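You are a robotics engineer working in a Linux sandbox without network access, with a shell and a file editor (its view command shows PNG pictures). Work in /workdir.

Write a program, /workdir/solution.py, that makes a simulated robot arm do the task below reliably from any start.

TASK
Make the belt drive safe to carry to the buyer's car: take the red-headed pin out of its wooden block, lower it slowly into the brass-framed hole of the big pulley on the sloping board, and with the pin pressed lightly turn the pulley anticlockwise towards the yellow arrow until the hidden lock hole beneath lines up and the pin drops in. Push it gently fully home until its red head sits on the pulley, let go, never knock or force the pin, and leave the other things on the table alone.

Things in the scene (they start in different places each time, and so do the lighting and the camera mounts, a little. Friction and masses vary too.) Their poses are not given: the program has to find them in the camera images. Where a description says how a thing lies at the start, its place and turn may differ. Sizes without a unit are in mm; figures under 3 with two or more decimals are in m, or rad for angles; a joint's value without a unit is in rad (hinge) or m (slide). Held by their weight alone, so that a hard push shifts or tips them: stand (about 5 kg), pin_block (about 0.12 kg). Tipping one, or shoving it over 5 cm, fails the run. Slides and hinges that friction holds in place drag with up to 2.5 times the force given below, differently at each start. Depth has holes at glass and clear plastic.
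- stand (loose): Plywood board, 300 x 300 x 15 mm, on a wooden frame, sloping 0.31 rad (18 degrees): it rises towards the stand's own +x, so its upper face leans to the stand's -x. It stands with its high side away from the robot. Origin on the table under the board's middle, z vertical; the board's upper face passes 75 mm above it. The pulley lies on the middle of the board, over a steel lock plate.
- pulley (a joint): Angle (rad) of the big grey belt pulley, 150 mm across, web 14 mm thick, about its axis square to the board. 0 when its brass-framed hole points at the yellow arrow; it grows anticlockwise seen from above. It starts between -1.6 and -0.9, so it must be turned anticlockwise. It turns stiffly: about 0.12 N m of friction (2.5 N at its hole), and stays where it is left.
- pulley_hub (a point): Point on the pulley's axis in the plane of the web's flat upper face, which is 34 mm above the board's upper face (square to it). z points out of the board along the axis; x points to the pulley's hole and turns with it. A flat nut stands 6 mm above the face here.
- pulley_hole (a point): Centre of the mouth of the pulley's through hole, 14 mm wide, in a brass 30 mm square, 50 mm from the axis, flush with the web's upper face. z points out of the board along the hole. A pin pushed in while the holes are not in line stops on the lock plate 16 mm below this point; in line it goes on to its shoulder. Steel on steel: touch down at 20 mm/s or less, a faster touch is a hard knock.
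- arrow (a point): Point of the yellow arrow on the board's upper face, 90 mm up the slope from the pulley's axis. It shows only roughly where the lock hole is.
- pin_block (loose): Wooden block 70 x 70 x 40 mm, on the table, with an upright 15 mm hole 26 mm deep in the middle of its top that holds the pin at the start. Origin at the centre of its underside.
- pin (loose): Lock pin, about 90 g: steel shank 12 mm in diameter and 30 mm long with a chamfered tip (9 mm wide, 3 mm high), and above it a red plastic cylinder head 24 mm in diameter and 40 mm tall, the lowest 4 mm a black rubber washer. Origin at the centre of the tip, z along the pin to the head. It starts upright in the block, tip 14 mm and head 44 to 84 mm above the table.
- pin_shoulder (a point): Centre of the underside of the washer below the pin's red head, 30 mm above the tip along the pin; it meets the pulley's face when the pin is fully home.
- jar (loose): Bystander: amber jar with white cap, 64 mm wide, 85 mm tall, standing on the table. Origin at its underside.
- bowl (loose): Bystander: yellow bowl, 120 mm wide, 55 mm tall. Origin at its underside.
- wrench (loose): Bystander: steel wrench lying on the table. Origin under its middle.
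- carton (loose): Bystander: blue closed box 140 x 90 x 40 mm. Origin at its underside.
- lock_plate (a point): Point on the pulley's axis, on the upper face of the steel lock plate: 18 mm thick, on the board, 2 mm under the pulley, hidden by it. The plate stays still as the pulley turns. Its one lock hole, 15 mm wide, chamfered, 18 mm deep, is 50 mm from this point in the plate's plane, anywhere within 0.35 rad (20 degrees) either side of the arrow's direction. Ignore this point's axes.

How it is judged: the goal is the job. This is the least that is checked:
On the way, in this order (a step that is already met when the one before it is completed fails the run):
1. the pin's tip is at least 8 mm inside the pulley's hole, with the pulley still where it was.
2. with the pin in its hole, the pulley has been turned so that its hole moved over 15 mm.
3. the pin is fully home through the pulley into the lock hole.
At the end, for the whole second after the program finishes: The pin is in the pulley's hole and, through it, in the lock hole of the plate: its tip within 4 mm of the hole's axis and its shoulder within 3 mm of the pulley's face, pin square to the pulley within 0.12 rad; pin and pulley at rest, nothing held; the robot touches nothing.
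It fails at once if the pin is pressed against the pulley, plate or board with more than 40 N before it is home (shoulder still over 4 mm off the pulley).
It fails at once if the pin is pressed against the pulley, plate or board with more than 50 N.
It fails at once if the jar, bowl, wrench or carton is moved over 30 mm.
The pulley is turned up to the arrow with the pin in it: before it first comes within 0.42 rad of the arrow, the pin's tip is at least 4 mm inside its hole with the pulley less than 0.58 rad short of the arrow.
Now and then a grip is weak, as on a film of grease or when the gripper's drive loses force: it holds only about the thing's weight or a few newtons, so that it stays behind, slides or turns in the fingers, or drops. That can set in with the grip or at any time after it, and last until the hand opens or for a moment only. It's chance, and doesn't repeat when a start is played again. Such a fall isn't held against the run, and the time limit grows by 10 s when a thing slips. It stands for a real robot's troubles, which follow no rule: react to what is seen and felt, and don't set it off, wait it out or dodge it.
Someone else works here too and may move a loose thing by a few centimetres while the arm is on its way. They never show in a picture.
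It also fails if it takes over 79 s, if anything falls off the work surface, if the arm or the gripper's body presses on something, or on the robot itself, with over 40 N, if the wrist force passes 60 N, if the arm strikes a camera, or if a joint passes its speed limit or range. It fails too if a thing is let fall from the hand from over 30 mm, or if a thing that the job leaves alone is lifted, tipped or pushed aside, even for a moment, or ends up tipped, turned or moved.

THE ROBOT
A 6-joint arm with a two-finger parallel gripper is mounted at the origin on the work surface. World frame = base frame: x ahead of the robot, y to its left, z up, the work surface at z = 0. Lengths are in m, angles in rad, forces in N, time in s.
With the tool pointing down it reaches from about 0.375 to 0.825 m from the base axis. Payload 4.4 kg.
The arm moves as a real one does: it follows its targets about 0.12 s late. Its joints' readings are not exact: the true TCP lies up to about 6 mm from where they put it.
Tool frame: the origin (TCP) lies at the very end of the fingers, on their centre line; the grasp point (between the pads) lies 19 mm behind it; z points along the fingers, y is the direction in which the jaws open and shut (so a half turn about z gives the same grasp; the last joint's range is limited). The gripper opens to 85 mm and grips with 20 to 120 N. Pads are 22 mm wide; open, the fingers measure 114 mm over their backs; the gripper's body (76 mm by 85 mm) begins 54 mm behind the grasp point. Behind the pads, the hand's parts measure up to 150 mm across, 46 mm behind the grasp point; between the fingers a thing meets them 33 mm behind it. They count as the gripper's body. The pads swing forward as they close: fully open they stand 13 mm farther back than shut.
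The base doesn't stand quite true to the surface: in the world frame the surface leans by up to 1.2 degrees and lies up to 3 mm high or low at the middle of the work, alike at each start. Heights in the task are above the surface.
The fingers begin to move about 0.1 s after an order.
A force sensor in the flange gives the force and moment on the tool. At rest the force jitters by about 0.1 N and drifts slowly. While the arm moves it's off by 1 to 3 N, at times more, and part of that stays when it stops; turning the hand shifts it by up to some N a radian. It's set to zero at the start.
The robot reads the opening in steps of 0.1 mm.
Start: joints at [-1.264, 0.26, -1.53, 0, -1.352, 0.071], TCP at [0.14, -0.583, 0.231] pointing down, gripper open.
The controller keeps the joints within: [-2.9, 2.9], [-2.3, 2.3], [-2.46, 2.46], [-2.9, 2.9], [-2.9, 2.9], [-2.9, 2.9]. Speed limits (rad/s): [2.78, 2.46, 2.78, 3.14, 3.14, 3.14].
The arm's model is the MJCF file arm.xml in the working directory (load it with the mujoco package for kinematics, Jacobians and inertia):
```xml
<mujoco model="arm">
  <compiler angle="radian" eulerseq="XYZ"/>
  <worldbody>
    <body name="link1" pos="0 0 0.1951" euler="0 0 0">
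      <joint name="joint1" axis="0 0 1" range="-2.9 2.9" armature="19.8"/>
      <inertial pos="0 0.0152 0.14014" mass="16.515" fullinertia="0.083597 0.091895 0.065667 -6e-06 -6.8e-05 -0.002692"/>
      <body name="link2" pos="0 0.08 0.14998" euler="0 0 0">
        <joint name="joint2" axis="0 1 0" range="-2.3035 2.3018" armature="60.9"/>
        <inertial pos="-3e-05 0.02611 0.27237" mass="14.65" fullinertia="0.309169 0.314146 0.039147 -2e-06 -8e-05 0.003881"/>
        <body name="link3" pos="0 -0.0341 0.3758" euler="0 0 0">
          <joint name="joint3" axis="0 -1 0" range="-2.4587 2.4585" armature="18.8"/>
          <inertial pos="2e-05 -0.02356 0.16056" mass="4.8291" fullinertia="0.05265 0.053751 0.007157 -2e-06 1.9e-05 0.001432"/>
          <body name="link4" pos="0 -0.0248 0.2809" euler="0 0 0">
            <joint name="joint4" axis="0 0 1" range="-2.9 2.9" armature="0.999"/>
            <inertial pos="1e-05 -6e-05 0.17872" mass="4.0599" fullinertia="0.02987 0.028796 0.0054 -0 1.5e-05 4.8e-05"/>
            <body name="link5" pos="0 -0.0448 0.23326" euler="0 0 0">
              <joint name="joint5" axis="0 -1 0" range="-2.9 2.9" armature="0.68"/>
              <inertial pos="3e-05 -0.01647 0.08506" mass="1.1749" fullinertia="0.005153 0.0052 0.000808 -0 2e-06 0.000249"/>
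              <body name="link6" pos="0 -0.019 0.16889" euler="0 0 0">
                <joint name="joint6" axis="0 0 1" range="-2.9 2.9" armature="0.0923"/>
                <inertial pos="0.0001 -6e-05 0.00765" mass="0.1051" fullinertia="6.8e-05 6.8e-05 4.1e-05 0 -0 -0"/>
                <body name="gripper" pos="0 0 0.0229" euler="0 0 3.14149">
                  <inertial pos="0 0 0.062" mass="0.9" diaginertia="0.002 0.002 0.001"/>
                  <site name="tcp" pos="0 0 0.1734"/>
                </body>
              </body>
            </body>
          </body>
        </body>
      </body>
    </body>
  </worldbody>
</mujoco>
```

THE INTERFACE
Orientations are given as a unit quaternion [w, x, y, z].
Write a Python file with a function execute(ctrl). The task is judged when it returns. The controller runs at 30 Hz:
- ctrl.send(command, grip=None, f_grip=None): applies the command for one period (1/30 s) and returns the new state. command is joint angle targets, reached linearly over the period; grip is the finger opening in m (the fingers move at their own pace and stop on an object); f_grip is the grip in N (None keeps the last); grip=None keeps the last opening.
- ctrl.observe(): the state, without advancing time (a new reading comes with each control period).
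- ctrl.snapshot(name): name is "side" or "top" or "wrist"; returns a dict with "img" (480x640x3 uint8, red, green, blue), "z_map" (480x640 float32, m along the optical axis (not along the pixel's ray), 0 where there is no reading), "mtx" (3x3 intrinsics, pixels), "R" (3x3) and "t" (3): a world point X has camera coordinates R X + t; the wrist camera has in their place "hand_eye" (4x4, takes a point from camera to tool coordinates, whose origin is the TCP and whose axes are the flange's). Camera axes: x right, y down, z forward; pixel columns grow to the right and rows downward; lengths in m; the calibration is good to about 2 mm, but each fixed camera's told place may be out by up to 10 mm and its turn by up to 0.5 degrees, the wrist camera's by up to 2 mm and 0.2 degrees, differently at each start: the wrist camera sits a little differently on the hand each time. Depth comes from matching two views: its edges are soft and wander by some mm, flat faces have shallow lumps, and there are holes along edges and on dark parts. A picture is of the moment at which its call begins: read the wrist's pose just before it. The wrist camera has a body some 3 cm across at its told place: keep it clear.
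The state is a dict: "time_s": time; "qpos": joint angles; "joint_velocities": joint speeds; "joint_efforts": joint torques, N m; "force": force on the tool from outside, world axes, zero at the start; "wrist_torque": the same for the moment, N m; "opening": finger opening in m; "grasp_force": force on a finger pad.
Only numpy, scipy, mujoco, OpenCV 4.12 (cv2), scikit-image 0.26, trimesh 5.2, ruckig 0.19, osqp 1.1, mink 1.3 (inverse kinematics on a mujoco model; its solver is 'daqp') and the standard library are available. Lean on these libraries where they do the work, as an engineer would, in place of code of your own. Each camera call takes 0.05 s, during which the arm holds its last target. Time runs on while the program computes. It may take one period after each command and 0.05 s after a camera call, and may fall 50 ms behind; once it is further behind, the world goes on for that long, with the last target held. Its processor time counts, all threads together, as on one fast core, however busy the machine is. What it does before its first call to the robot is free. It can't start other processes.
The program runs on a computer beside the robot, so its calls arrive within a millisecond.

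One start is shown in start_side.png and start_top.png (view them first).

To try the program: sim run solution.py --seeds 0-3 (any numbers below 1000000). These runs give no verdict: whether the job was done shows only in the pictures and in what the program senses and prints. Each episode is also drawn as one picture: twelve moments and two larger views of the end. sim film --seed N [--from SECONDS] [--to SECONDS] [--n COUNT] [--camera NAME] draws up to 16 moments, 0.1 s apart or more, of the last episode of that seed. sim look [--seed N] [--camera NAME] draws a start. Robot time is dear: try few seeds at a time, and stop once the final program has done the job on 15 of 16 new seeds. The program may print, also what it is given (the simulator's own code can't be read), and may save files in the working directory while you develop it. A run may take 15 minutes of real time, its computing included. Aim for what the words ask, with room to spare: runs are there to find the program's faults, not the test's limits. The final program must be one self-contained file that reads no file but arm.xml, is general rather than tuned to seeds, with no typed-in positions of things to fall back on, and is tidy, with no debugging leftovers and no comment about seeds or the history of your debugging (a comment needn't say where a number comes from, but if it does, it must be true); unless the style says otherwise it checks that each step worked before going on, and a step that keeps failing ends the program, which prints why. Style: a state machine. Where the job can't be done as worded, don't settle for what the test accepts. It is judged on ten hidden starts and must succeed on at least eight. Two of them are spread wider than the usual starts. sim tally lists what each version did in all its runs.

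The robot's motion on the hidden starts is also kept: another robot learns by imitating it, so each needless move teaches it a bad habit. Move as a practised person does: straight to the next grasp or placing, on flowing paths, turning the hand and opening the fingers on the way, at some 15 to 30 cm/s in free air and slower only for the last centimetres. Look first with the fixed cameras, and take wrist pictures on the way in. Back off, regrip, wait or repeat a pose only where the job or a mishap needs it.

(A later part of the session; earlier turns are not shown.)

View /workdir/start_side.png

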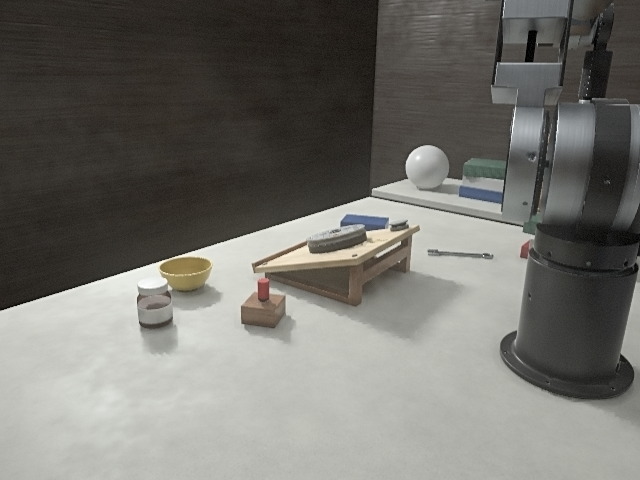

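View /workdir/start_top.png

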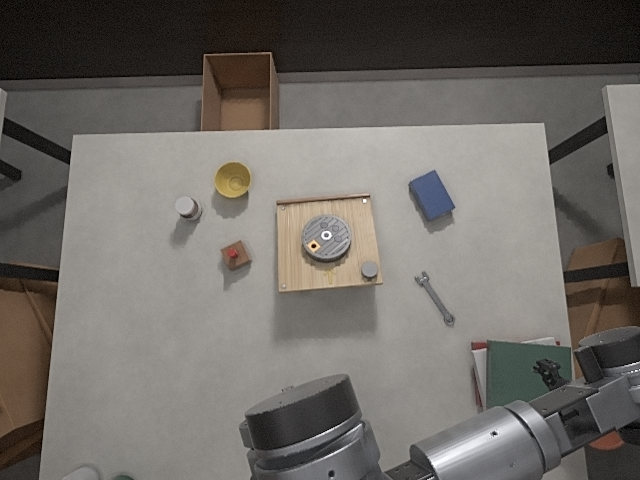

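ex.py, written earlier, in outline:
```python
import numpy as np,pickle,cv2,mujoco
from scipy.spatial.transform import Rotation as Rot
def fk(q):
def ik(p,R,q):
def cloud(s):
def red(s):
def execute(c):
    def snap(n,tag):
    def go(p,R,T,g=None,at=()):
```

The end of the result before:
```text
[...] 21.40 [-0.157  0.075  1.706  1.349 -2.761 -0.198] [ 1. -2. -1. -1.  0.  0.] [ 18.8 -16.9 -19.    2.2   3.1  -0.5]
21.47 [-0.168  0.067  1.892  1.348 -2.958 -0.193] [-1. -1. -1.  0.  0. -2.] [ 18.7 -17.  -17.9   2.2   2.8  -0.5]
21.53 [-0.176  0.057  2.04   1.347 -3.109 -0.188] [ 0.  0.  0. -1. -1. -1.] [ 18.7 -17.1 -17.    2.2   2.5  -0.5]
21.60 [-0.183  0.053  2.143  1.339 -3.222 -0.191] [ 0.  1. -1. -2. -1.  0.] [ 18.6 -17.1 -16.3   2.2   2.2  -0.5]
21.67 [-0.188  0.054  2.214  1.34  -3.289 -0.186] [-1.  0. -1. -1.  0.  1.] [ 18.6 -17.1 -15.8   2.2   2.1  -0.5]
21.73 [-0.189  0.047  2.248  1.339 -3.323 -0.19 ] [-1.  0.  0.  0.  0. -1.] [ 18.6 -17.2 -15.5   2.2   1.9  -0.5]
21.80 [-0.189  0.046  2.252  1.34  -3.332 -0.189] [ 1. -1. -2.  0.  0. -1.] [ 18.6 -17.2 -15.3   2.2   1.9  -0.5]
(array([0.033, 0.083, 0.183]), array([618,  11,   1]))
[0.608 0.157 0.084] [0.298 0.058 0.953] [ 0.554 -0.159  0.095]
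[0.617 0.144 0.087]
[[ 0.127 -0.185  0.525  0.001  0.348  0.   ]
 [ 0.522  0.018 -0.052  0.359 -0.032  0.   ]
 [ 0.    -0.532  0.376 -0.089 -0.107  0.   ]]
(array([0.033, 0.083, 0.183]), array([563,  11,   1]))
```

```bash
cd /workdir; cat > an5.py <<'E'
import pickle,numpy as np
from scipy.signal import lfilter
from scipy.optimize import least_squares
from scipy.interpolate import CubicHermiteSpline
np.set_printoptions(precision=3,suppress=True,linewidth=190)
out=pickle.load(open('d/dyn.pkl','rb'));h=.001
for t,Q,q,v,T in out:
  tt=np.arange(0,t[-1],h);kt=np.c_[t-1/30+1e-7,t].ravel()
  for j in range(6):
    u=np.interp(tt,kt,np.c_[np.r_[Q[0,j],Q[:-1,j]],Q[:,j]].ravel());qq=CubicHermiteSpline(t,q[:,j],v[:,j])(np.maximum(tt,t[0]))
    mv=np.abs(np.diff(Q,axis=0)).max(1)*30>.012;mv=np.convolve(mv,np.ones(7))[:len(mv)]>6.5
    def f(x,ret=False):
        r=np.interp(tt-x[0],tt,u)
        for ta in x[1:]:
            a=np.exp(-h/max(ta,1e-4));r=lfilter([1-a],[1,-a],r-r[0])+r[0]
        rd=np.gradient(r,h);s=lambda a:np.interp(t,tt,a)
        A=np.c_[s(r)-q[:,j],s(rd),-v[:,j],s(np.cumsum(r-qq)*h),s(np.gradient(rd,h))]
        A=np.diff(A,axis=0);b=np.diff(T[:,j]);k=np.ones(4)
        A=lfilter(k,1,A,axis=0)[mv];b=lfilter(k,1,b)[mv];c=np.linalg.lstsq(A,b,rcond=None)[0]
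        return (c,(A@c-b).std()) if ret else A@c-b
    x=least_squares(f,[.03,.07,.01],diff_step=1e-2,bounds=(0,.2)).x;print(j,x,*f(x,True))
E
python3 an5.py
```

```text
0 [0.002 0.097 0.015] [ 6628.639   324.417   400.849 14267.692    -4.249] 3.064317957236991
1 [0.003 0.115 0.001] [7732.04   374.663  397.081 3701.541  -24.28 ] 10.025506798985793
2 [0.002 0.109 0.   ] [4667.629  125.453  187.605 5368.019   -3.111] 6.175463255187568
3 [0.032 0.084 0.   ] [1374.572   52.567   34.851 3067.434    4.357] 0.3442443176039996
4 [0.025 0.042 0.042] [1237.402    9.722    6.704 1150.296    0.772] 0.9240212891204238
5 [0.033 0.085 0.   ] [ 345.135    1.532    2.36  1307.516    0.192] 0.048050732811236195
0 [0.065 0.049 0.   ] [ 5266.272   402.197   407.241 18640.624     5.974] 2.191977039913704
1 [0.003 0.102 0.   ] [7760.811  263.232  350.431 5077.845  -23.701] 8.878614682545344
2 [0.003 0.105 0.   ] [4364.037  123.035  168.215 5396.783  -12.4  ] 5.792304443685122
3 [0.036 0.085 0.   ] [1602.337    7.139   22.763 4786.862    0.419] 0.11392673422383401
4 [0.02  0.043 0.043] [1214.932   10.314    9.43  1549.855    0.911] 0.9221419215814356
5 [0.031 0.075 0.011] [ 384.241    1.841    2.394 1576.147    0.086] 0.038491262275109746
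```

```bash
cd /workdir; cat > an5.py <<'E'
import pickle,numpy as np,mujoco
from scipy.signal import lfilter
from scipy.optimize import least_squares
from scipy.interpolate import CubicHermiteSpline
np.set_printoptions(precision=3,suppress=True,linewidth=190)
m=mujoco.MjModel.from_xml_path('arm.xml');d=mujoco.MjData(m)
out=pickle.load(open('d/dyn.pkl','rb'));h=.002
for (t,Q,q,v,T),tc in zip(out,(19.69,17.85)):
  tt=np.arange(0,t[-1],h);kt=np.c_[t-1/30+1e-7,t].ravel();fr=((tt>8.72)&(tt<9.6))|(tt>tc)
  for j in range(6):
    u=np.interp(tt,kt,np.c_[np.r_[Q[0,j],Q[:-1,j]],Q[:,j]].ravel());qq=CubicHermiteSpline(t,q[:,j],v[:,j])(np.maximum(tt,t[0]))
    def f(x,ret=False):
        r=np.interp(tt-x[0],tt,u)
        a=np.exp(-h/max(x[1],1e-4));r=lfilter([1-a],[1,-a],r-r[0])+r[0]
        rd=np.gradient(r,h);s=lambda a:np.interp(t,tt,a)
        e=((r-qq)*h*~fr).tolist();I=[];i=0;c=x[2]*1e-3
        for a in e:
            i=min(c,max(-c,i+a));I.append(i)
        A=np.c_[s(r)-q[:,j],s(rd),-v[:,j],s(I),np.ones(len(t))][t>10];b=T[t>10,j]
        c=np.linalg.lstsq(A,b,rcond=None)[0]
        return (c,(A@c-b).std(),'Imax',c[3]*x[2]*1e-3) if ret else A@c-b
    x=least_squares(f,[.03,.08,1.5],diff_step=1e-2,bounds=(0,20)).x;print(j,x,*f(x,True))
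  acc=np.gradient(v,t,axis=0);Fr=[]
  for a,b,c,tau in zip(q,v,acc,T):
    d.qpos[:]=a;mujoco.mj_forward(m,d);r=np.zeros(6);mujoco.mj_mulM(m,d,r,c);Fr.append(tau-r)
  Fr=np.array(Fr);B=[-.6,-.3,-.1,-.04,-.015,-.005,.005,.015,.04,.1,.3,.6];print(B)
  for j in range(6):print(np.array([np.median(Fr[(v[:,j]>a)&(v[:,j]<b),j]) for a,b in zip(B,B[1:])]).round(1))
E
python3 an5.py 2>/dev/null
```

```text
0 [0.044 0.065 1.312] [ 5193.249   418.284   446.307 23552.475     8.865] 1.4668178386411943 Imax 30.905408747086557
1 [0.    0.115 1.812] [ 5772.997   203.616   369.673 27371.288   -26.294] 8.74912225641776 Imax 49.60398118825627
2 [0.019 0.087 1.264] [ 2898.038   261.445   311.215 23319.09     -3.88 ] 6.323576849386986 Imax 29.469572438686477
3 [0.    0.136 1.141] [ 983.542   85.805   74.722 5561.283   -0.067] 0.6416599061715925 Imax 6.346322107138581
4 [0.043 0.069 1.298] [1437.942   22.912   28.587 5126.061   -0.094] 0.19057836195574065 Imax 6.651754881675221
5 [0.035 0.083 0.728] [ 376.853    3.345    3.834 1513.521   -0.388] 0.039685744110982725 Imax 1.1018191881100983
[-0.6, -0.3, -0.1, -0.04, -0.015, -0.005, 0.005, 0.015, 0.04, 0.1, 0.3, 0.6]
[-30.1 -25.6 -22.7 -22.  -21.8  19.6  19.8  20.6  21.2  23.5  28.4]
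[-47.3 -42.4 -39.1 -36.8 -37.3 -13.8  34.7  37.   38.9  43.1  49.5]
[-36.8 -32.7 -28.7 -26.8 -26.8 -20.6  27.3  27.5  29.   32.4  38.1]
[ nan  nan -6.5 -6.5 -6.4 -1.2  6.5  6.3  6.6  6.8  nan]
[-7.4 -7.  -6.7 -6.6 -6.5  6.3  6.5  6.5  6.6  6.7  nan]
[-0.8 -0.7 -0.7 -0.7 -0.7 -0.3  0.7  0.7  0.7  0.7  0.8]
0 [0.033 0.08  2.098] [ 5381.8     350.022   363.45  16829.391    -2.245] 0.9491924998914164 Imax 35.30008789625602
1 [0.046 0.071 1.599] [ 7127.845   609.319   651.859 32992.512   -14.813] 2.7879282812953203 Imax 52.768372461873184
2 [0.052 0.061 1.677] [ 4787.47    268.466   265.835 18084.115    -1.813] 0.6212243779296966 Imax 30.33551792178966
3 [0.034 0.089 1.424] [1529.184   11.936   27.108 5365.232   -0.314] 0.19139137819902388 Imax 7.6387074567054105
4 [ 0.041  0.074 13.599] [1393.392   29.181   32.731 5729.325   25.938] 0.08870519690086336 Imax 77.91527517225413
5 [0.003 0.001 0.361] [  37.022   -0.769    3.195 1990.708    0.008] 0.024180266204703177 Imax 0.7177848420907011
[-0.6, -0.3, -0.1, -0.04, -0.015, -0.005, 0.005, 0.015, 0.04, 0.1, 0.3, 0.6]
[-28.2 -25.2 -23.  -22.3 -21.9 -14.5  20.5  20.3  21.2  24.   28. ]
[  nan -42.8 -38.7 -37.1 -36.3  13.6  35.7  36.5  38.9  43.    nan]
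[  nan -32.2 -28.9 -27.2 -26.9 -19.3  27.   27.9  29.1  31.    nan]
[ nan  nan -6.7 -6.5 -6.5 -2.4  nan  nan  nan  nan  nan]
[ nan -7.  -6.6 -6.6 -6.5  6.4  6.5  6.5  6.6  6.7  nan]
[ nan -0.7 -0.7 -0.7 -0.7 -0.7  0.7  0.7  0.7  0.7  nan]
```

```bash
cd /workdir; cat > p1.py <<'E'
"""Lock the belt drive: move the pin from its block into the pulley and turn it into the lock hole.

The fixed cameras give a first idea of the scene. Wrist pictures taken on the way refine it and
show how the pin lies in the fingers. Inside the pulley the arm is guided by the wrist force.
The job itself is the state machine `Job` at the end of the file. Units: m, rad, N, s.
"""
from collections import Counter, deque
from dataclasses import dataclass

import cv2
import mujoco
import numpy as np
from ruckig import InputParameter, OutputParameter, Result, Ruckig
from scipy.interpolate import BSpline
from scipy.ndimage import gaussian_filter1d, uniform_filter1d
from scipy.optimize import least_squares
from scipy.spatial import cKDTree
from scipy.spatial.transform import Rotation

DT = 1 / 30
PICTURE_TIME = 0.05
UP = np.array([0.0, 0.0, 1.0])

PIN_LENGTH = 0.070
SHANK_LENGTH = 0.030
HEAD_RADIUS = 0.012
RED_LENGTH = 0.036
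BOARD_SLOPE = 0.31
FACE_HEIGHT = 0.034      # pulley's face above the board
PULLEY_RADIUS = 0.075
HOLE_RADIUS = 0.050      # from the pulley's axis to its hole
BRASS_SIDE = 0.030
PLATE_DEPTH = 0.016      # lock plate below the pulley's face
LOCK_RANGE = 0.35        # lock hole either side of the arrow


# ---------------------------------------------------------------- geometry

def unit(v):
    return v / np.linalg.norm(v, axis=-1, keepdims=True)


def across(v, axis):
    """The part of v square to a unit axis."""
    return v - np.multiply.outer(v @ axis, axis)


def turn(rotvec):
    return Rotation.from_rotvec(rotvec).as_matrix()


def rotvec(matrix):
    return Rotation.from_matrix(matrix).as_rotvec()


def swing(a, b):
    """Rotation vector of the least turn that takes unit vector a to b."""
    normal = np.cross(a, b)
    sine = np.linalg.norm(normal)
    return normal * np.arctan2(sine, a @ b) / max(sine, 1e-12)


def frame(z, towards):
    """Axes with the given z, and x as near to `towards` as can be."""
    x = unit(across(towards, z))
    return np.column_stack([x, np.cross(z, x), z])


def ring(axes, angles):
    """Unit vectors at the given angles in the xy plane of `axes`."""
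    return np.multiply.outer(np.cos(angles), axes[:, 0]) + np.multiply.outer(np.sin(angles), axes[:, 1])


def limited(v, most):
    return v * min(1.0, most / max(np.linalg.norm(v), 1e-12))


def smoothstep(u):
    u = np.clip(u, 0.0, 1.0)
    return u * u * (3 - 2 * u)


@dataclass
class Pose:
    p: np.ndarray
    R: np.ndarray

    def inverse(self):
        return Pose(-self.R.T @ self.p, self.R.T)


@dataclass
class Pin:
    top: np.ndarray      # centre of the head's end face
    axis: np.ndarray     # from the tip to the head

    @property
    def tip(self):
        return self.top - PIN_LENGTH * self.axis

    @property
    def head(self):
        return self.top - RED_LENGTH / 2 * self.axis

    def moved(self, pose):
        return Pin(pose.p + pose.R @ self.top, pose.R @ self.axis)


@dataclass
class Pulley:
    hub: np.ndarray
    normal: np.ndarray
    hole: np.ndarray

    def depth(self, point):
        return (self.hub - point) @ self.normal

    def spoke(self, point):
        return across(point - self.hub, self.normal)

    def angle(self, point):
        """Anticlockwise angle from the arrow, which lies straight up the slope."""
        x, y, _ = (point - self.hub) @ frame(self.normal, UP)
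        return np.arctan2(y, x)


# ---------------------------------------------------------------- seeing

class View:
    """One colour and depth picture, placed in the world."""

    def __init__(self, shot, hand):
        self.img, self.z, self.K, self.hand = shot["img"], shot["z_map"], shot["mtx"], hand
        if "hand_eye" in shot:
            eye = shot["hand_eye"]
            self.eye = Pose(hand.p + hand.R @ eye[:3, 3], hand.R @ eye[:3, :3])
        else:
            self.eye = Pose(shot["t"], shot["R"]).inverse()

    def points(self, rows, cols):
        """World points of pixels; NaN where there is no depth."""
        z = self.z[rows, cols].astype(float)
        z[z <= 0] = np.nan
        x, y = (cols - self.K[0, 2]) / self.K[0, 0], (rows - self.K[1, 2]) / self.K[1, 1]
        return np.stack([x * z, y * z, z], axis=-1) @ self.eye.R.T + self.eye.p

    def grid(self, step):
        return self.points(*np.mgrid[:self.z.shape[0]:step, :self.z.shape[1]:step])

    def cloud(self, step):
        points = self.grid(step).reshape(-1, 3)
        return points[np.isfinite(points[:, 0])]

    def pixels(self, points):
        h = (points - self.eye.p) @ (self.eye.R @ self.K.T)
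        return (h[..., :2] / h[..., 2:]).astype(np.float32)

    def shows(self, points):
        pixels = self.pixels(points)
        return ((pixels > 1) & (pixels < np.array(self.z.shape[::-1]) - 2)).all(axis=-1)

    def colours(self, points):
        """Colours seen at a two-dimensional array of world points."""
        return cv2.remap(self.img, self.pixels(points), None, cv2.INTER_LINEAR).astype(np.float32)

    def beyond(self, points):
        """How far the seen surface lies behind each of such an array of points; NaN if unknown."""
        z = cv2.remap(self.z, self.pixels(points), None, cv2.INTER_NEAREST)
        return np.where(z > 0, z - (points - self.eye.p) @ self.eye.R[:, 2], np.nan)

    def edges(self, points, directions, reach, quality):
        """Search along each direction for the colour edge at which `quality` falls.

        Returns the edge points and whether each is distinct.
        """
        steps = np.linspace(-reach, reach, 41)
        lines = points[:, None] + steps[:, None] * directions[:, None]
        colours = self.colours(lines)
        pixel = np.linalg.norm(points.mean(axis=0) - self.eye.p) / self.K[0, 0]
        blur = max(1.0, pixel / (steps[1] - steps[0]))
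        contrast = np.linalg.norm(gaussian_filter1d(colours, blur, axis=1, order=1), axis=2)
        score = -contrast * gaussian_filter1d(quality(colours), blur, axis=1, order=1) * blur ** 2
        best = score.argmax(axis=1)
        distinct = (score.max(axis=1) > 0.04) & self.shows(lines).all(axis=1)
        return lines[np.arange(len(points)), best], distinct


def redness(rgb):
    """High on the pin's head, near zero on wood and on greys."""
    r, g, b = np.moveaxis(rgb, -1, 0)
    return (r + np.minimum(b, g + 8) - 2 * g) / (r + g + b + 20)


def yellowness(rgb):
    r, g, b = np.moveaxis(rgb, -1, 0)
    return (r + g - 2 * b) / (r + g + b + 20)


def greyness(rgb):
    return -yellowness(rgb)


def lightness(rgb):
    return rgb[..., 0] / 255


def robust_fit(residuals, start, scale):
    return least_squares(residuals, start, loss="cauchy", f_scale=scale, x_scale="jac",
                         ftol=1e-3, max_nfev=15)


def fit_plane(points, inliers, tolerances):
    """Refit a plane with ever tighter tolerances. Returns a point on it and its upward normal."""
    for tolerance in tolerances:
        centre = points[inliers].mean(axis=0)
        normal = np.linalg.eigh(np.cov(points[inliers].T))[1][:, 0]
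        inliers = np.abs((points - centre) @ normal) < tolerance
        if inliers.sum() < 10:
            break
    return centre, normal * np.sign(normal[2])


def find_table(view):
    points = view.cloud(6)
    return fit_plane(points, np.abs(points[:, 2]) < 0.035, (0.015, 0.008, 0.008))


def find_heads(view):
    """The surface points of every red patch that has the size of the pin's head."""
    red = redness(cv2.blur(view.img, (3, 3)).astype(np.float32)) > 0.15
    count, labels, stats, _ = cv2.connectedComponentsWithStats(red.astype(np.uint8))
    heads = []
    for label in 1 + np.flatnonzero(stats[1:count, cv2.CC_STAT_AREA] >= 15):
        left, top, width, height, area = stats[label]
        rows, cols = np.nonzero(labels[top:top + height, left:left + width] == label)
        chosen = np.linspace(0, area - 1, min(area, 300)).astype(int)
        points = view.points(rows[chosen] + top, cols[chosen] + left)
        points = points[np.isfinite(points[:, 0])]
        if len(points) < 10:
            continue
        pixel = np.median((points - view.eye.p) @ view.eye.R[:, 2]) / view.K[0, 0]
        if 1.3e-4 < area * pixel ** 2 < 16e-4 and max(width, height) * pixel < 0.062:
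            heads.append(points)
    return heads


def nudged(pin, change, axes):
    """The pin with its head moved by change[:3] and tilted by change[3:] along two of `axes`."""
    axis = unit(pin.axis + axes[:, :2] @ change[3:])
    return Pin(pin.head + change[:3] + RED_LENGTH / 2 * axis, axis)


def off_head(pin, points):
    """Signed distance of points from the surface of the red head."""
    offsets = points - pin.head
    return np.maximum(np.linalg.norm(across(offsets, pin.axis), axis=1) - HEAD_RADIUS,
                      np.abs(offsets @ pin.axis) - RED_LENGTH / 2)


def fit_head_surface(view, points, axis):
    """Fit the head to its depth points, from a guess of its axis. Returns the pin and the misfit."""
    middle = np.median(points, axis=0)
    sight = unit(middle - view.eye.p)
    guess = Pin(middle + HEAD_RADIUS * sight + RED_LENGTH / 2 * axis, axis)
    axes = frame(axis, -sight)
    fit = robust_fit(lambda x: np.r_[off_head(nudged(guess, x, axes), points), 0.005 * x[3:]],
                     np.zeros(5), 0.001)
    return nudged(guess, fit.x, axes), fit.cost


def fit_head_outline(view, points, pin):
    """Sharpen the fit on the far rim of the head's end and the near edge of the black washer."""
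    arc = np.linspace(-1.1, 1.1, 24)
    for reach in (0.003, 0.0015):
        axes = frame(pin.axis, view.eye.p - pin.top)
        rays, drops = [], []
        for angles, drop, quality in ((arc + np.pi, 0.0, redness), (arc, RED_LENGTH, lightness)):
            outward = ring(axes, angles)
            found, distinct = view.edges(pin.top - drop * pin.axis + HEAD_RADIUS * outward,
                                         outward, reach, quality)
            if distinct.sum() < 8:
                return pin
            rays += list(found[distinct] - view.eye.p)
            drops += [drop] * distinct.sum()
        rays = np.array(rays)
        on_end = np.linalg.norm(across(points - pin.top, pin.axis), axis=1) < 0.7 * HEAD_RADIUS
        weights = np.where(on_end, 0.5, 0.1)

        def residuals(change):
            trial = nudged(pin, change, axes)
            centres = trial.top - np.outer(drops, trial.axis) - view.eye.p
            hits = rays * (centres @ trial.axis / (rays @ trial.axis))[:, None]
            return np.r_[np.linalg.norm(hits - centres, axis=1) - HEAD_RADIUS,
                         weights * np.clip(off_head(trial, points), -0.002, 0.002)]

        pin = nudged(pin, robust_fit(residuals, np.zeros(5), 0.0004).x, axes)
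    return pin


def nearest_head(view, place, within):
    heads = [(np.linalg.norm(np.median(points, axis=0) - place), points) for points in find_heads(view)]
    distance, points = min(heads, key=lambda head: head[0], default=(np.inf, None))
    return points if distance < within else None


def measure_pin(view, expected, within):
    """The pin in a wrist picture, if it stands roughly as expected, head towards the hand."""
    points = nearest_head(view, expected.head, within)
    if points is None:
        return None
    pin = fit_head_outline(view, points, fit_head_surface(view, points, expected.axis)[0])
    fits = np.median(np.abs(off_head(pin, points))) < 0.002
    return pin if fits and view.shows(pin.top) else None


def find_brass(view, hub, normal, cell):
    """The middle of the yellowest square on the circle that the pulley's hole runs on."""
    axes = frame(normal, UP)
    angles = np.arange(-np.pi, np.pi, cell / HOLE_RADIUS)
    radii = HOLE_RADIUS + np.linspace(-0.012, 0.012, 9)
    spots = hub + radii[:, None, None] * ring(axes, angles)
    yellow = np.where(np.abs(view.beyond(spots)) > 0.018, 0, yellowness(view.colours(spots))).mean(axis=0)
    yellow = uniform_filter1d(yellow, round(BRASS_SIDE / cell), mode="wrap")
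    if yellow.max() - np.median(yellow) < 0.06:
        return None
    return hub + HOLE_RADIUS * ring(axes, angles[yellow.argmax()])


def find_disc(points, normal):
    """Rough centre of the pulley among points in the plane of its face."""
    centre = np.median(points, axis=0)
    for margin in (0.03, 0.02, 0.015):
        near = points[np.linalg.norm(points - centre, axis=1) < PULLEY_RADIUS + margin]
        if len(near) < 50:
            return None
        centre = near.mean(axis=0)
    axes = frame(normal, UP)[:, :2]
    middle, radius = cv2.minEnclosingCircle(((near - centre) @ axes).astype(np.float32))
    return centre + axes @ middle if abs(radius - PULLEY_RADIUS) < 0.015 else None


def find_pulley(view, table):
    """The pulley in the top picture: a disc standing proud of a large plane of the board's slope."""
    grid = view.grid(2)
    height = (grid - table[0]) @ table[1]
    raised = cv2.morphologyEx(((height > 0.05) & (height < 0.16)).astype(np.uint8),
                              cv2.MORPH_CLOSE, np.ones((2, 2)))
    _, labels, stats, _ = cv2.connectedComponentsWithStats(raised)
    for label in 1 + np.flatnonzero(stats[1:, cv2.CC_STAT_AREA] > 800):
        points = grid[(labels == label) & np.isfinite(height)]
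        centre, normal = fit_plane(points, slice(None), (0.02, 0.013, 0.01, 0.008, 0.008, 0.008))
        face = points[np.abs((points - centre) @ normal - FACE_HEIGHT) < 0.009]
        if abs(np.arccos(normal @ table[1]) - BOARD_SLOPE) > 0.1 or len(face) < 150:
            continue
        hub = find_disc(face, normal)
        hole = None if hub is None else find_brass(view, hub, normal, 0.002)
        if hole is not None:
            return Pulley(hub, normal, hole)
    return None


def fit_face(view, expected):
    """Fit the board and the pulley's face as two parallel planes. Returns face points and normal."""
    points = view.cloud(6)
    points = points[np.linalg.norm(points - expected.hub, axis=1) < 0.16]
    height = -expected.depth(points)
    levels = np.arange(-0.04, 0.04, 0.002)
    on_face, on_board = (np.abs(height + drop - levels[:, None]) < 0.005 for drop in (0, FACE_HEIGHT))
    best = (on_face.sum(axis=1) * on_board.sum(axis=1)).argmax()
    layers = [points[on_face[best]], points[on_board[best]]]
    for tolerance in (0.005, 0.003, 0.002, 0.002):
        if min(map(len, layers)) < 150:
            return None
        centres = [layer.mean(axis=0) for layer in layers]
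        spread = np.vstack([layer - centre for layer, centre in zip(layers, centres)])
        normal = np.linalg.eigh(spread.T @ spread)[1][:, 0]
        layers = [points[np.abs((points - centre) @ normal) < tolerance] for centre in centres]
    return layers[0], normal * np.sign(normal[2])


def fit_rim(view, hub, axes):
    """Centre of the pulley from the edge between its grey face and the wood or belt around it."""
    outward = ring(axes, np.linspace(0, 2 * np.pi, 90, endpoint=False))
    found, distinct = view.edges(hub + PULLEY_RADIUS * outward, outward, 0.008, greyness)
    distinct &= np.abs(view.beyond((found - 0.005 * outward)[None])[0]) < 0.008
    if distinct.sum() < 30:
        return None
    rim = (found[distinct] - hub) @ axes[:, :2]
    fit = robust_fit(lambda x: np.linalg.norm(rim - x[:2], axis=1) - x[2], [0, 0, PULLEY_RADIUS], 0.0005)
    return hub + axes[:, :2] @ fit.x[:2] if abs(fit.x[2] - PULLEY_RADIUS) < 0.004 else None


def fit_brass(view, hole, hub, normal):
    """Centre of the hole from the four sides of its brass square."""
    sides = np.repeat(np.arange(4) * np.pi / 2, 12)
    along = np.tile(np.linspace(-0.012, 0.012, 12), 4)[:, None]
    for reach in (0.005, 0.002):
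        axes = frame(normal, hole - hub)
        outward = ring(axes, sides)
        border = hole + BRASS_SIDE / 2 * outward + along * ring(axes, sides + np.pi / 2)
        found, distinct = view.edges(border, outward, reach, yellowness)
        distinct &= ~(view.beyond(found[None])[0] < -0.008)
        if (distinct.reshape(4, -1).sum(axis=1) >= 4).sum() < 3:
            return None
        normals = outward[distinct] @ axes[:, :2]
        shifts = ((found - border) * outward).sum(axis=1)[distinct]
        fit = robust_fit(lambda x: normals @ x - shifts, np.zeros(2), 0.0007)
        hole = hole + axes[:, :2] @ fit.x
    return hole if np.median(np.abs(fit.fun)) < 0.0008 else None


def measure_pulley(view, expected):
    """The pulley in a wrist picture; it may lie some centimetres from where it is expected."""
    if (face := fit_face(view, expected)) is None:
        return None
    points, normal = face
    if (hub := find_disc(points, normal)) is None:
        return None
    if (hub := fit_rim(view, hub, frame(normal, UP))) is None:
        return None
    if (hole := find_brass(view, hub, normal, 0.001)) is None:
        return None
    if (hole := fit_brass(view, hole, hub, normal)) is None:
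        return None
    if abs(np.linalg.norm(hole - hub) - HOLE_RADIUS) > 0.003:
        return None
    return Pulley(hole + HOLE_RADIUS * unit(hub - hole), normal, hole)
E
cat > t1.py <<'E'
import os;os.environ['OMP_NUM_THREADS']=os.environ['OPENBLAS_NUM_THREADS']='1'
import pickle,glob,time,p1
from p1 import *
from ex import fk
np.set_printoptions(precision=1,suppress=True,linewidth=190)
rf=p1.robust_fit
def rf2(f,s,sc):
    r=rf(f,s,sc)
    if len(s)==3:print('     rim',r.x*1e3,len(r.fun),np.median(abs(r.fun))*1e3)
    if len(s)==2:print('     sq',r.x*1e3,len(r.fun),np.median(r.fun)*1e3)
    return r
p1.robust_fit=rf2
fb=p1.fit_brass
def fb2(v,h,hub,n):
    r=fb(v,h,hub,n)
    if r is not None:print('     dist',np.linalg.norm(r-hub)*1e3)
    return r
p1.fit_brass=fb2
for f in sorted(glob.glob('d/g_*')):
    D=pickle.load(open(f,'rb'));v=View(D['top'],None);t=time.time();P=find_pulley(v,find_table(v));print(P.hub*1e3,P.normal*1e3,P.angle(P.hole),[np.median(h,0)*1e3 for h in find_heads(v)],time.time()-t,[np.median(h,0)*1e3 for h in find_heads(View(D['side'],None))])
for f in sorted(glob.glob('d/e_*')):
    S,L=pickle.load(open(f,'rb'));v=View(S[0],None);P=find_pulley(v,find_table(v));print(f,P.hole*1e3,find_table(v)[1]*1e3)
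    for s in S:
        if s['name']!='wrist':continue
        h=Pose(*fk(s['o']['qpos']));v=View(s,h);t=time.time()
        p=measure_pin(v,Pin(h.p,-h.R[:,2]),.3);t1=time.time();q=measure_pulley(v,P);t2=time.time()
        print(s['tag'],'%.0f %.0f ms'%((t1-t)*1e3,(t2-t1)*1e3))
        if p:l=p.moved(h.inverse());print('   pin',p.top*1e3,p.axis*1e3,'hand',l.top*1e3,l.tip*1e3)
        if q:print('   pul',q.hub*1e3,q.normal*1e3,q.hole*1e3, p and q.depth(p.tip)*1e3)
E
python3 t1.py
```

```text
[ 646.2 -155.3  107.8] [308.7 -88.9 947. ] -1.141592653589791 [array([430.8, 227.4,  85.3]), array([ 235.3, -510.1,   30.2])] 0.014024496078491211 [array([ 239.2, -501.8,   12. ]), array([429.3, 238.8,  67.4])]
[ 550.9 -129.1  107.5] [ 300.  -108.6  947.7] -0.9415926535897922 [array([491.5, 373.8,  80.8]), array([ 229.2, -504. ,   36.3])] 0.00800466537475586 [array([ 232.5, -493.4,    7.6]), array([482.5, 383.3,  56.7])]
[ 559.8 -157.9   90.9] [303.2  59.  951.1] -1.2615926535897914 [array([606.6, 157.6,  61.3]), array([ 224.2, -496.2,   20.5])] 0.008238077163696289 [array([605.6, 149.3,  55.8])]
[ 587.9 -218.6  111.7] [295.6   6.4 955.3] -1.5415926535897913 [array([1578.9, 1008.9, -251.8]), array([1577.2,  679.9, -262.2]), array([1574.1,  653.4, -282.4]), array([1578.4,  926.4, -303.3]), array([1575.1, 1265.5, -308.1]), array([1572.8,  513.8, -311.7]), array([ 1571.7, -1345.4,  -297.9]), array([1573.9, 1198.1, -341.3]), array([1575.5,  203.8, -332.2]), array([1581.6, 1305.9, -355.3]), array([1572.2,  303.7, -334.1]), array([1576.2,  859. , -374.3]), array([1582.1,  970.8, -403.5]), array([1581.8, -821.7, -382.6]), array([1579.6, 1356. , -449.5]), array([1565.9,  391.9, -397.3]), array([1574.7, -860.4, -427.8]), array([1579.8, -481.6, -419.7]), array([1581.1, -707.4, -438.2]), array([1569.8,  455.1, -459.8]), array([1566.9,  351.8, -461. ]), array([1572. ,  261.2, -476.5]), array([1567.7,  901.7, -499.9]), array([ 1568.2, -1500.9,  -578.9]), array([507.2, 176.6,  77. ]), array([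 229.7, -515.1,   37.6])] 0.009290695190429688 [array([ 229.3, -490.4,   24.2]), array([505. , 195.8,  70.6])]
d/e_79096.pkl [538.5 -81.6 116.8] [  9.8 -12.7 999.9]
     rim [-0.5  0.3 73.8] 88 0.25577918156916013
     sq [-0.6 -0.3] 48 0.04455054898086443
     sq [-0. -0.] 48 0.028533883672957932
     dist 49.389195205156476
over 2 13 ms
   pul [ 548.3 -132.4  106.8] [292.7 -99.3 951. ] [536.9 -84.5 115.3] None
moving 2 2 ms
moving 13 1 ms
   pin [490.7 374.4  90.7] [ 28.7 -76.7 996.6] hand [  18.7 -153.4   94.4] [  18.  -159.2  164.1]
pin 12 1 ms
   pin [491.5 376.4  90. ] [ 41.1  21.6 998.9] hand [ 0.8 -2.2 63. ] [ -2.3  -1.7 133. ]
pin2 13 1 ms
   pin [491.8 376.1  90.1] [ 47.4   9.1 998.8] hand [ 0.9  0.1 11.2] [-2.  -0.5 81.2]
pin3 13 1 ms
   pin [492.  376.4  89.9] [ 57.   18.9 998.2] hand [ -0.2   0.4 -29. ] [-4.3  0.4 40.9]
held 13 1 ms
   pin [492.  376.3  89.9] [ 49.8  29.9 998.3] hand [ -0.3   0.5 -28.8] [-4.2  1.4 41. ]
lifted 14 1 ms
   pin [492.3 376.2 248. ] [ 53.9  17.7 998.4] hand [ -0.2   0.8 -28.8] [-4.2  0.8 41.1]
moving 11 2 ms
   pin [556.4  49.9 252.5] [252.4 -62.6 965.6] hand [ -0.4   1.1 -28.7] [-3.9  0.6 41.2]
     rim [-0.  -0.2 74.1] 70 0.2759554558478122
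     sq [0. 0.] 47 -0.25000000000000366
     sq [-0.5 -0.7] 42 0.05000000000001049
     dist 49.50353124184992
h1 14 9 ms
   pin [587.8 -90.  246.1] [ 344.9 -104.6  932.8] hand [ -0.3   0.8 -28.7] [-4.   0.8 41.2]
   pul [ 548.7 -132.3  106. ] [ 292.4 -101.7  950.9] [537.2 -84.4 114.7] -70.44089670713863
     rim [ 0.3 -0.9 74.1] 56 0.4161291339905074
     sq [0. 0.] 34 0.7500000000000018
     sq [0. 0.] 33 0.4999999999999896
h2 12 9 ms
   pin [575.4 -86.6 203.6] [ 345.2 -104.9  932.7] hand [ -0.3   0.9 -28.7] [-4.1  0.7 41.2]
     rim [-0.2 -0.9 73.8] 41 0.23276981964492904
     sq [0. 0.] 46 -0.24999999999999772
     sq [0. 0.] 47 -0.10000000000001275
touch 12 11 ms
   pin [539.6 -83.6 187.6] [ 352.8 -103.2  930. ] hand [ -0.1   0.8 -28.9] [-4.5  0.7 41. ]
d/e_86915.pkl [ 536.5 -113.9   95.6] [  7.1 -19.8 999.8]
     rim [ 0.3 -0.1 73.8] 89 0.6822680542610954
     sq [-0.8 -0.9] 48 0.11702333772334231
     sq [-0.1  0. ] 48 0.11631795676533004
     dist 49.11893302321875
over 2 9 ms
   pul [ 562.7 -172.8  107.6] [295.1  71.2 952.8] [ 541.5 -127.6  110.8] None
     rim [ 0.6  1.5 73.3] 48 0.2626465966914446
     sq [0. 0.] 48 0.0
     sq [0. 0.] 48 0.0
     dist 50.000000000000014
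moving 13 9 ms
   pin [614.2 141.1  87.6] [ -9.1 -71.4 997.4] hand [  36.  -175.9  128.8] [  36.3 -180.9  198.7]
   pul [ 564.3 -170.9  107.2] [294.8  71.2 952.9] [ 541.5 -126.5  110.9] 47.75198233494776
moving 14 1 ms
   pin [616.2 142.1  87.5] [ 47.9 -56.5 997.3] hand [ 36.6 -79.7  92.9] [ 34.2 -83.9 162.8]
pin 13 1 ms
   pin [617. 144.  87.] [ 54.2  19.9 998.3] hand [ 8.  13.1 66.1] [  4.2  14.  136. ]
pin2 12 1 ms
   pin [617.  143.5  86.8] [ 57.1  -2.3 998.4] hand [ 1.2  0.3 12.1] [-2.4 -0.5 82. ]
pin3 11 1 ms
   pin [617.2 144.   86.5] [ 68.6  13.1 997.6] hand [  0.5  -0.1 -28.5] [-4.3  0.2 41.3]
held 14 1 ms
   pin [617.1 145.4  86.4] [ 67.4  28.3 997.3] hand [  0.5  -1.4 -28.4] [-4.4 -0.1 41.4]
lifted 7 1 ms
   pin [612.1 142.2 246.5] [   0.3    0.  1000. ] hand [ -5.2   1.2 -30.3] [-5.2  1.2 39.7]
     rim [ 0.4  1.2 73.4] 56 0.16267020383241987
     sq [-0.6 -0.7] 48 0.17229796071203762
     sq [-0.1  0. ] 48 0.20727797953041194
     dist 49.273908627342955
moving 13 9 ms
   pin [586.2 -30.3 237.2] [269.7  64.6 960.8] hand [  0.5  -1.4 -28.4] [-4.1 -0.  41.5]
   pul [ 564.5 -171.4  106.6] [294.8  69.1 953.1] [ 542.6 -126.6  110.1] -70.6604630483227
     rim [ 0.6 -0.5 73.2] 84 0.250913121100399
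     sq [-0.  -0.5] 48 0.29098294400125135
     sq [-0.1 -0. ] 48 0.15451352383744554
     dist 49.92436003303171
h1 14 9 ms
   pin [ 572.4 -105.4  230.5] [365.5  71.9 928. ] hand [  0.6  -1.3 -28.5] [-4.3 -0.3 41.4]
   pul [ 563.7 -171.2  106.6] [295.2  69.  952.9] [ 541.7 -126.5  110.2] -55.40780851942415
     rim [ 0.3  0.8 74. ] 52 0.6714316248063525
     sq [0. 0.] 40 1.2499999999999811
     sq [0. 0.] 38 0.5999999999999709
h2 15 11 ms
   pin [ 559.5 -108.2  188.7] [365.7  77.1 927.5] hand [  0.8  -1.5 -28.6] [-4.3 -0.1 41.2]
     rim [-0.5  0.9 74.1] 44 0.5430104093097909
     sq [ 1.8 -1. ] 48 0.29098294398496577
     sq [-0. -0.] 48 0.2361037786617349
     dist 51.75643101808809
touch 13 11 ms
   pin [ 531.5 -123.7  186. ] [372.9  75.3 924.8] hand [  0.8  -1.4 -28.7] [-4.8 -0.2 41.1]
   pul [ 562.7 -170.6  106.7] [295.   69.3 953. ] [ 541.  -125.7  110.2] 0.10196409731912079
```

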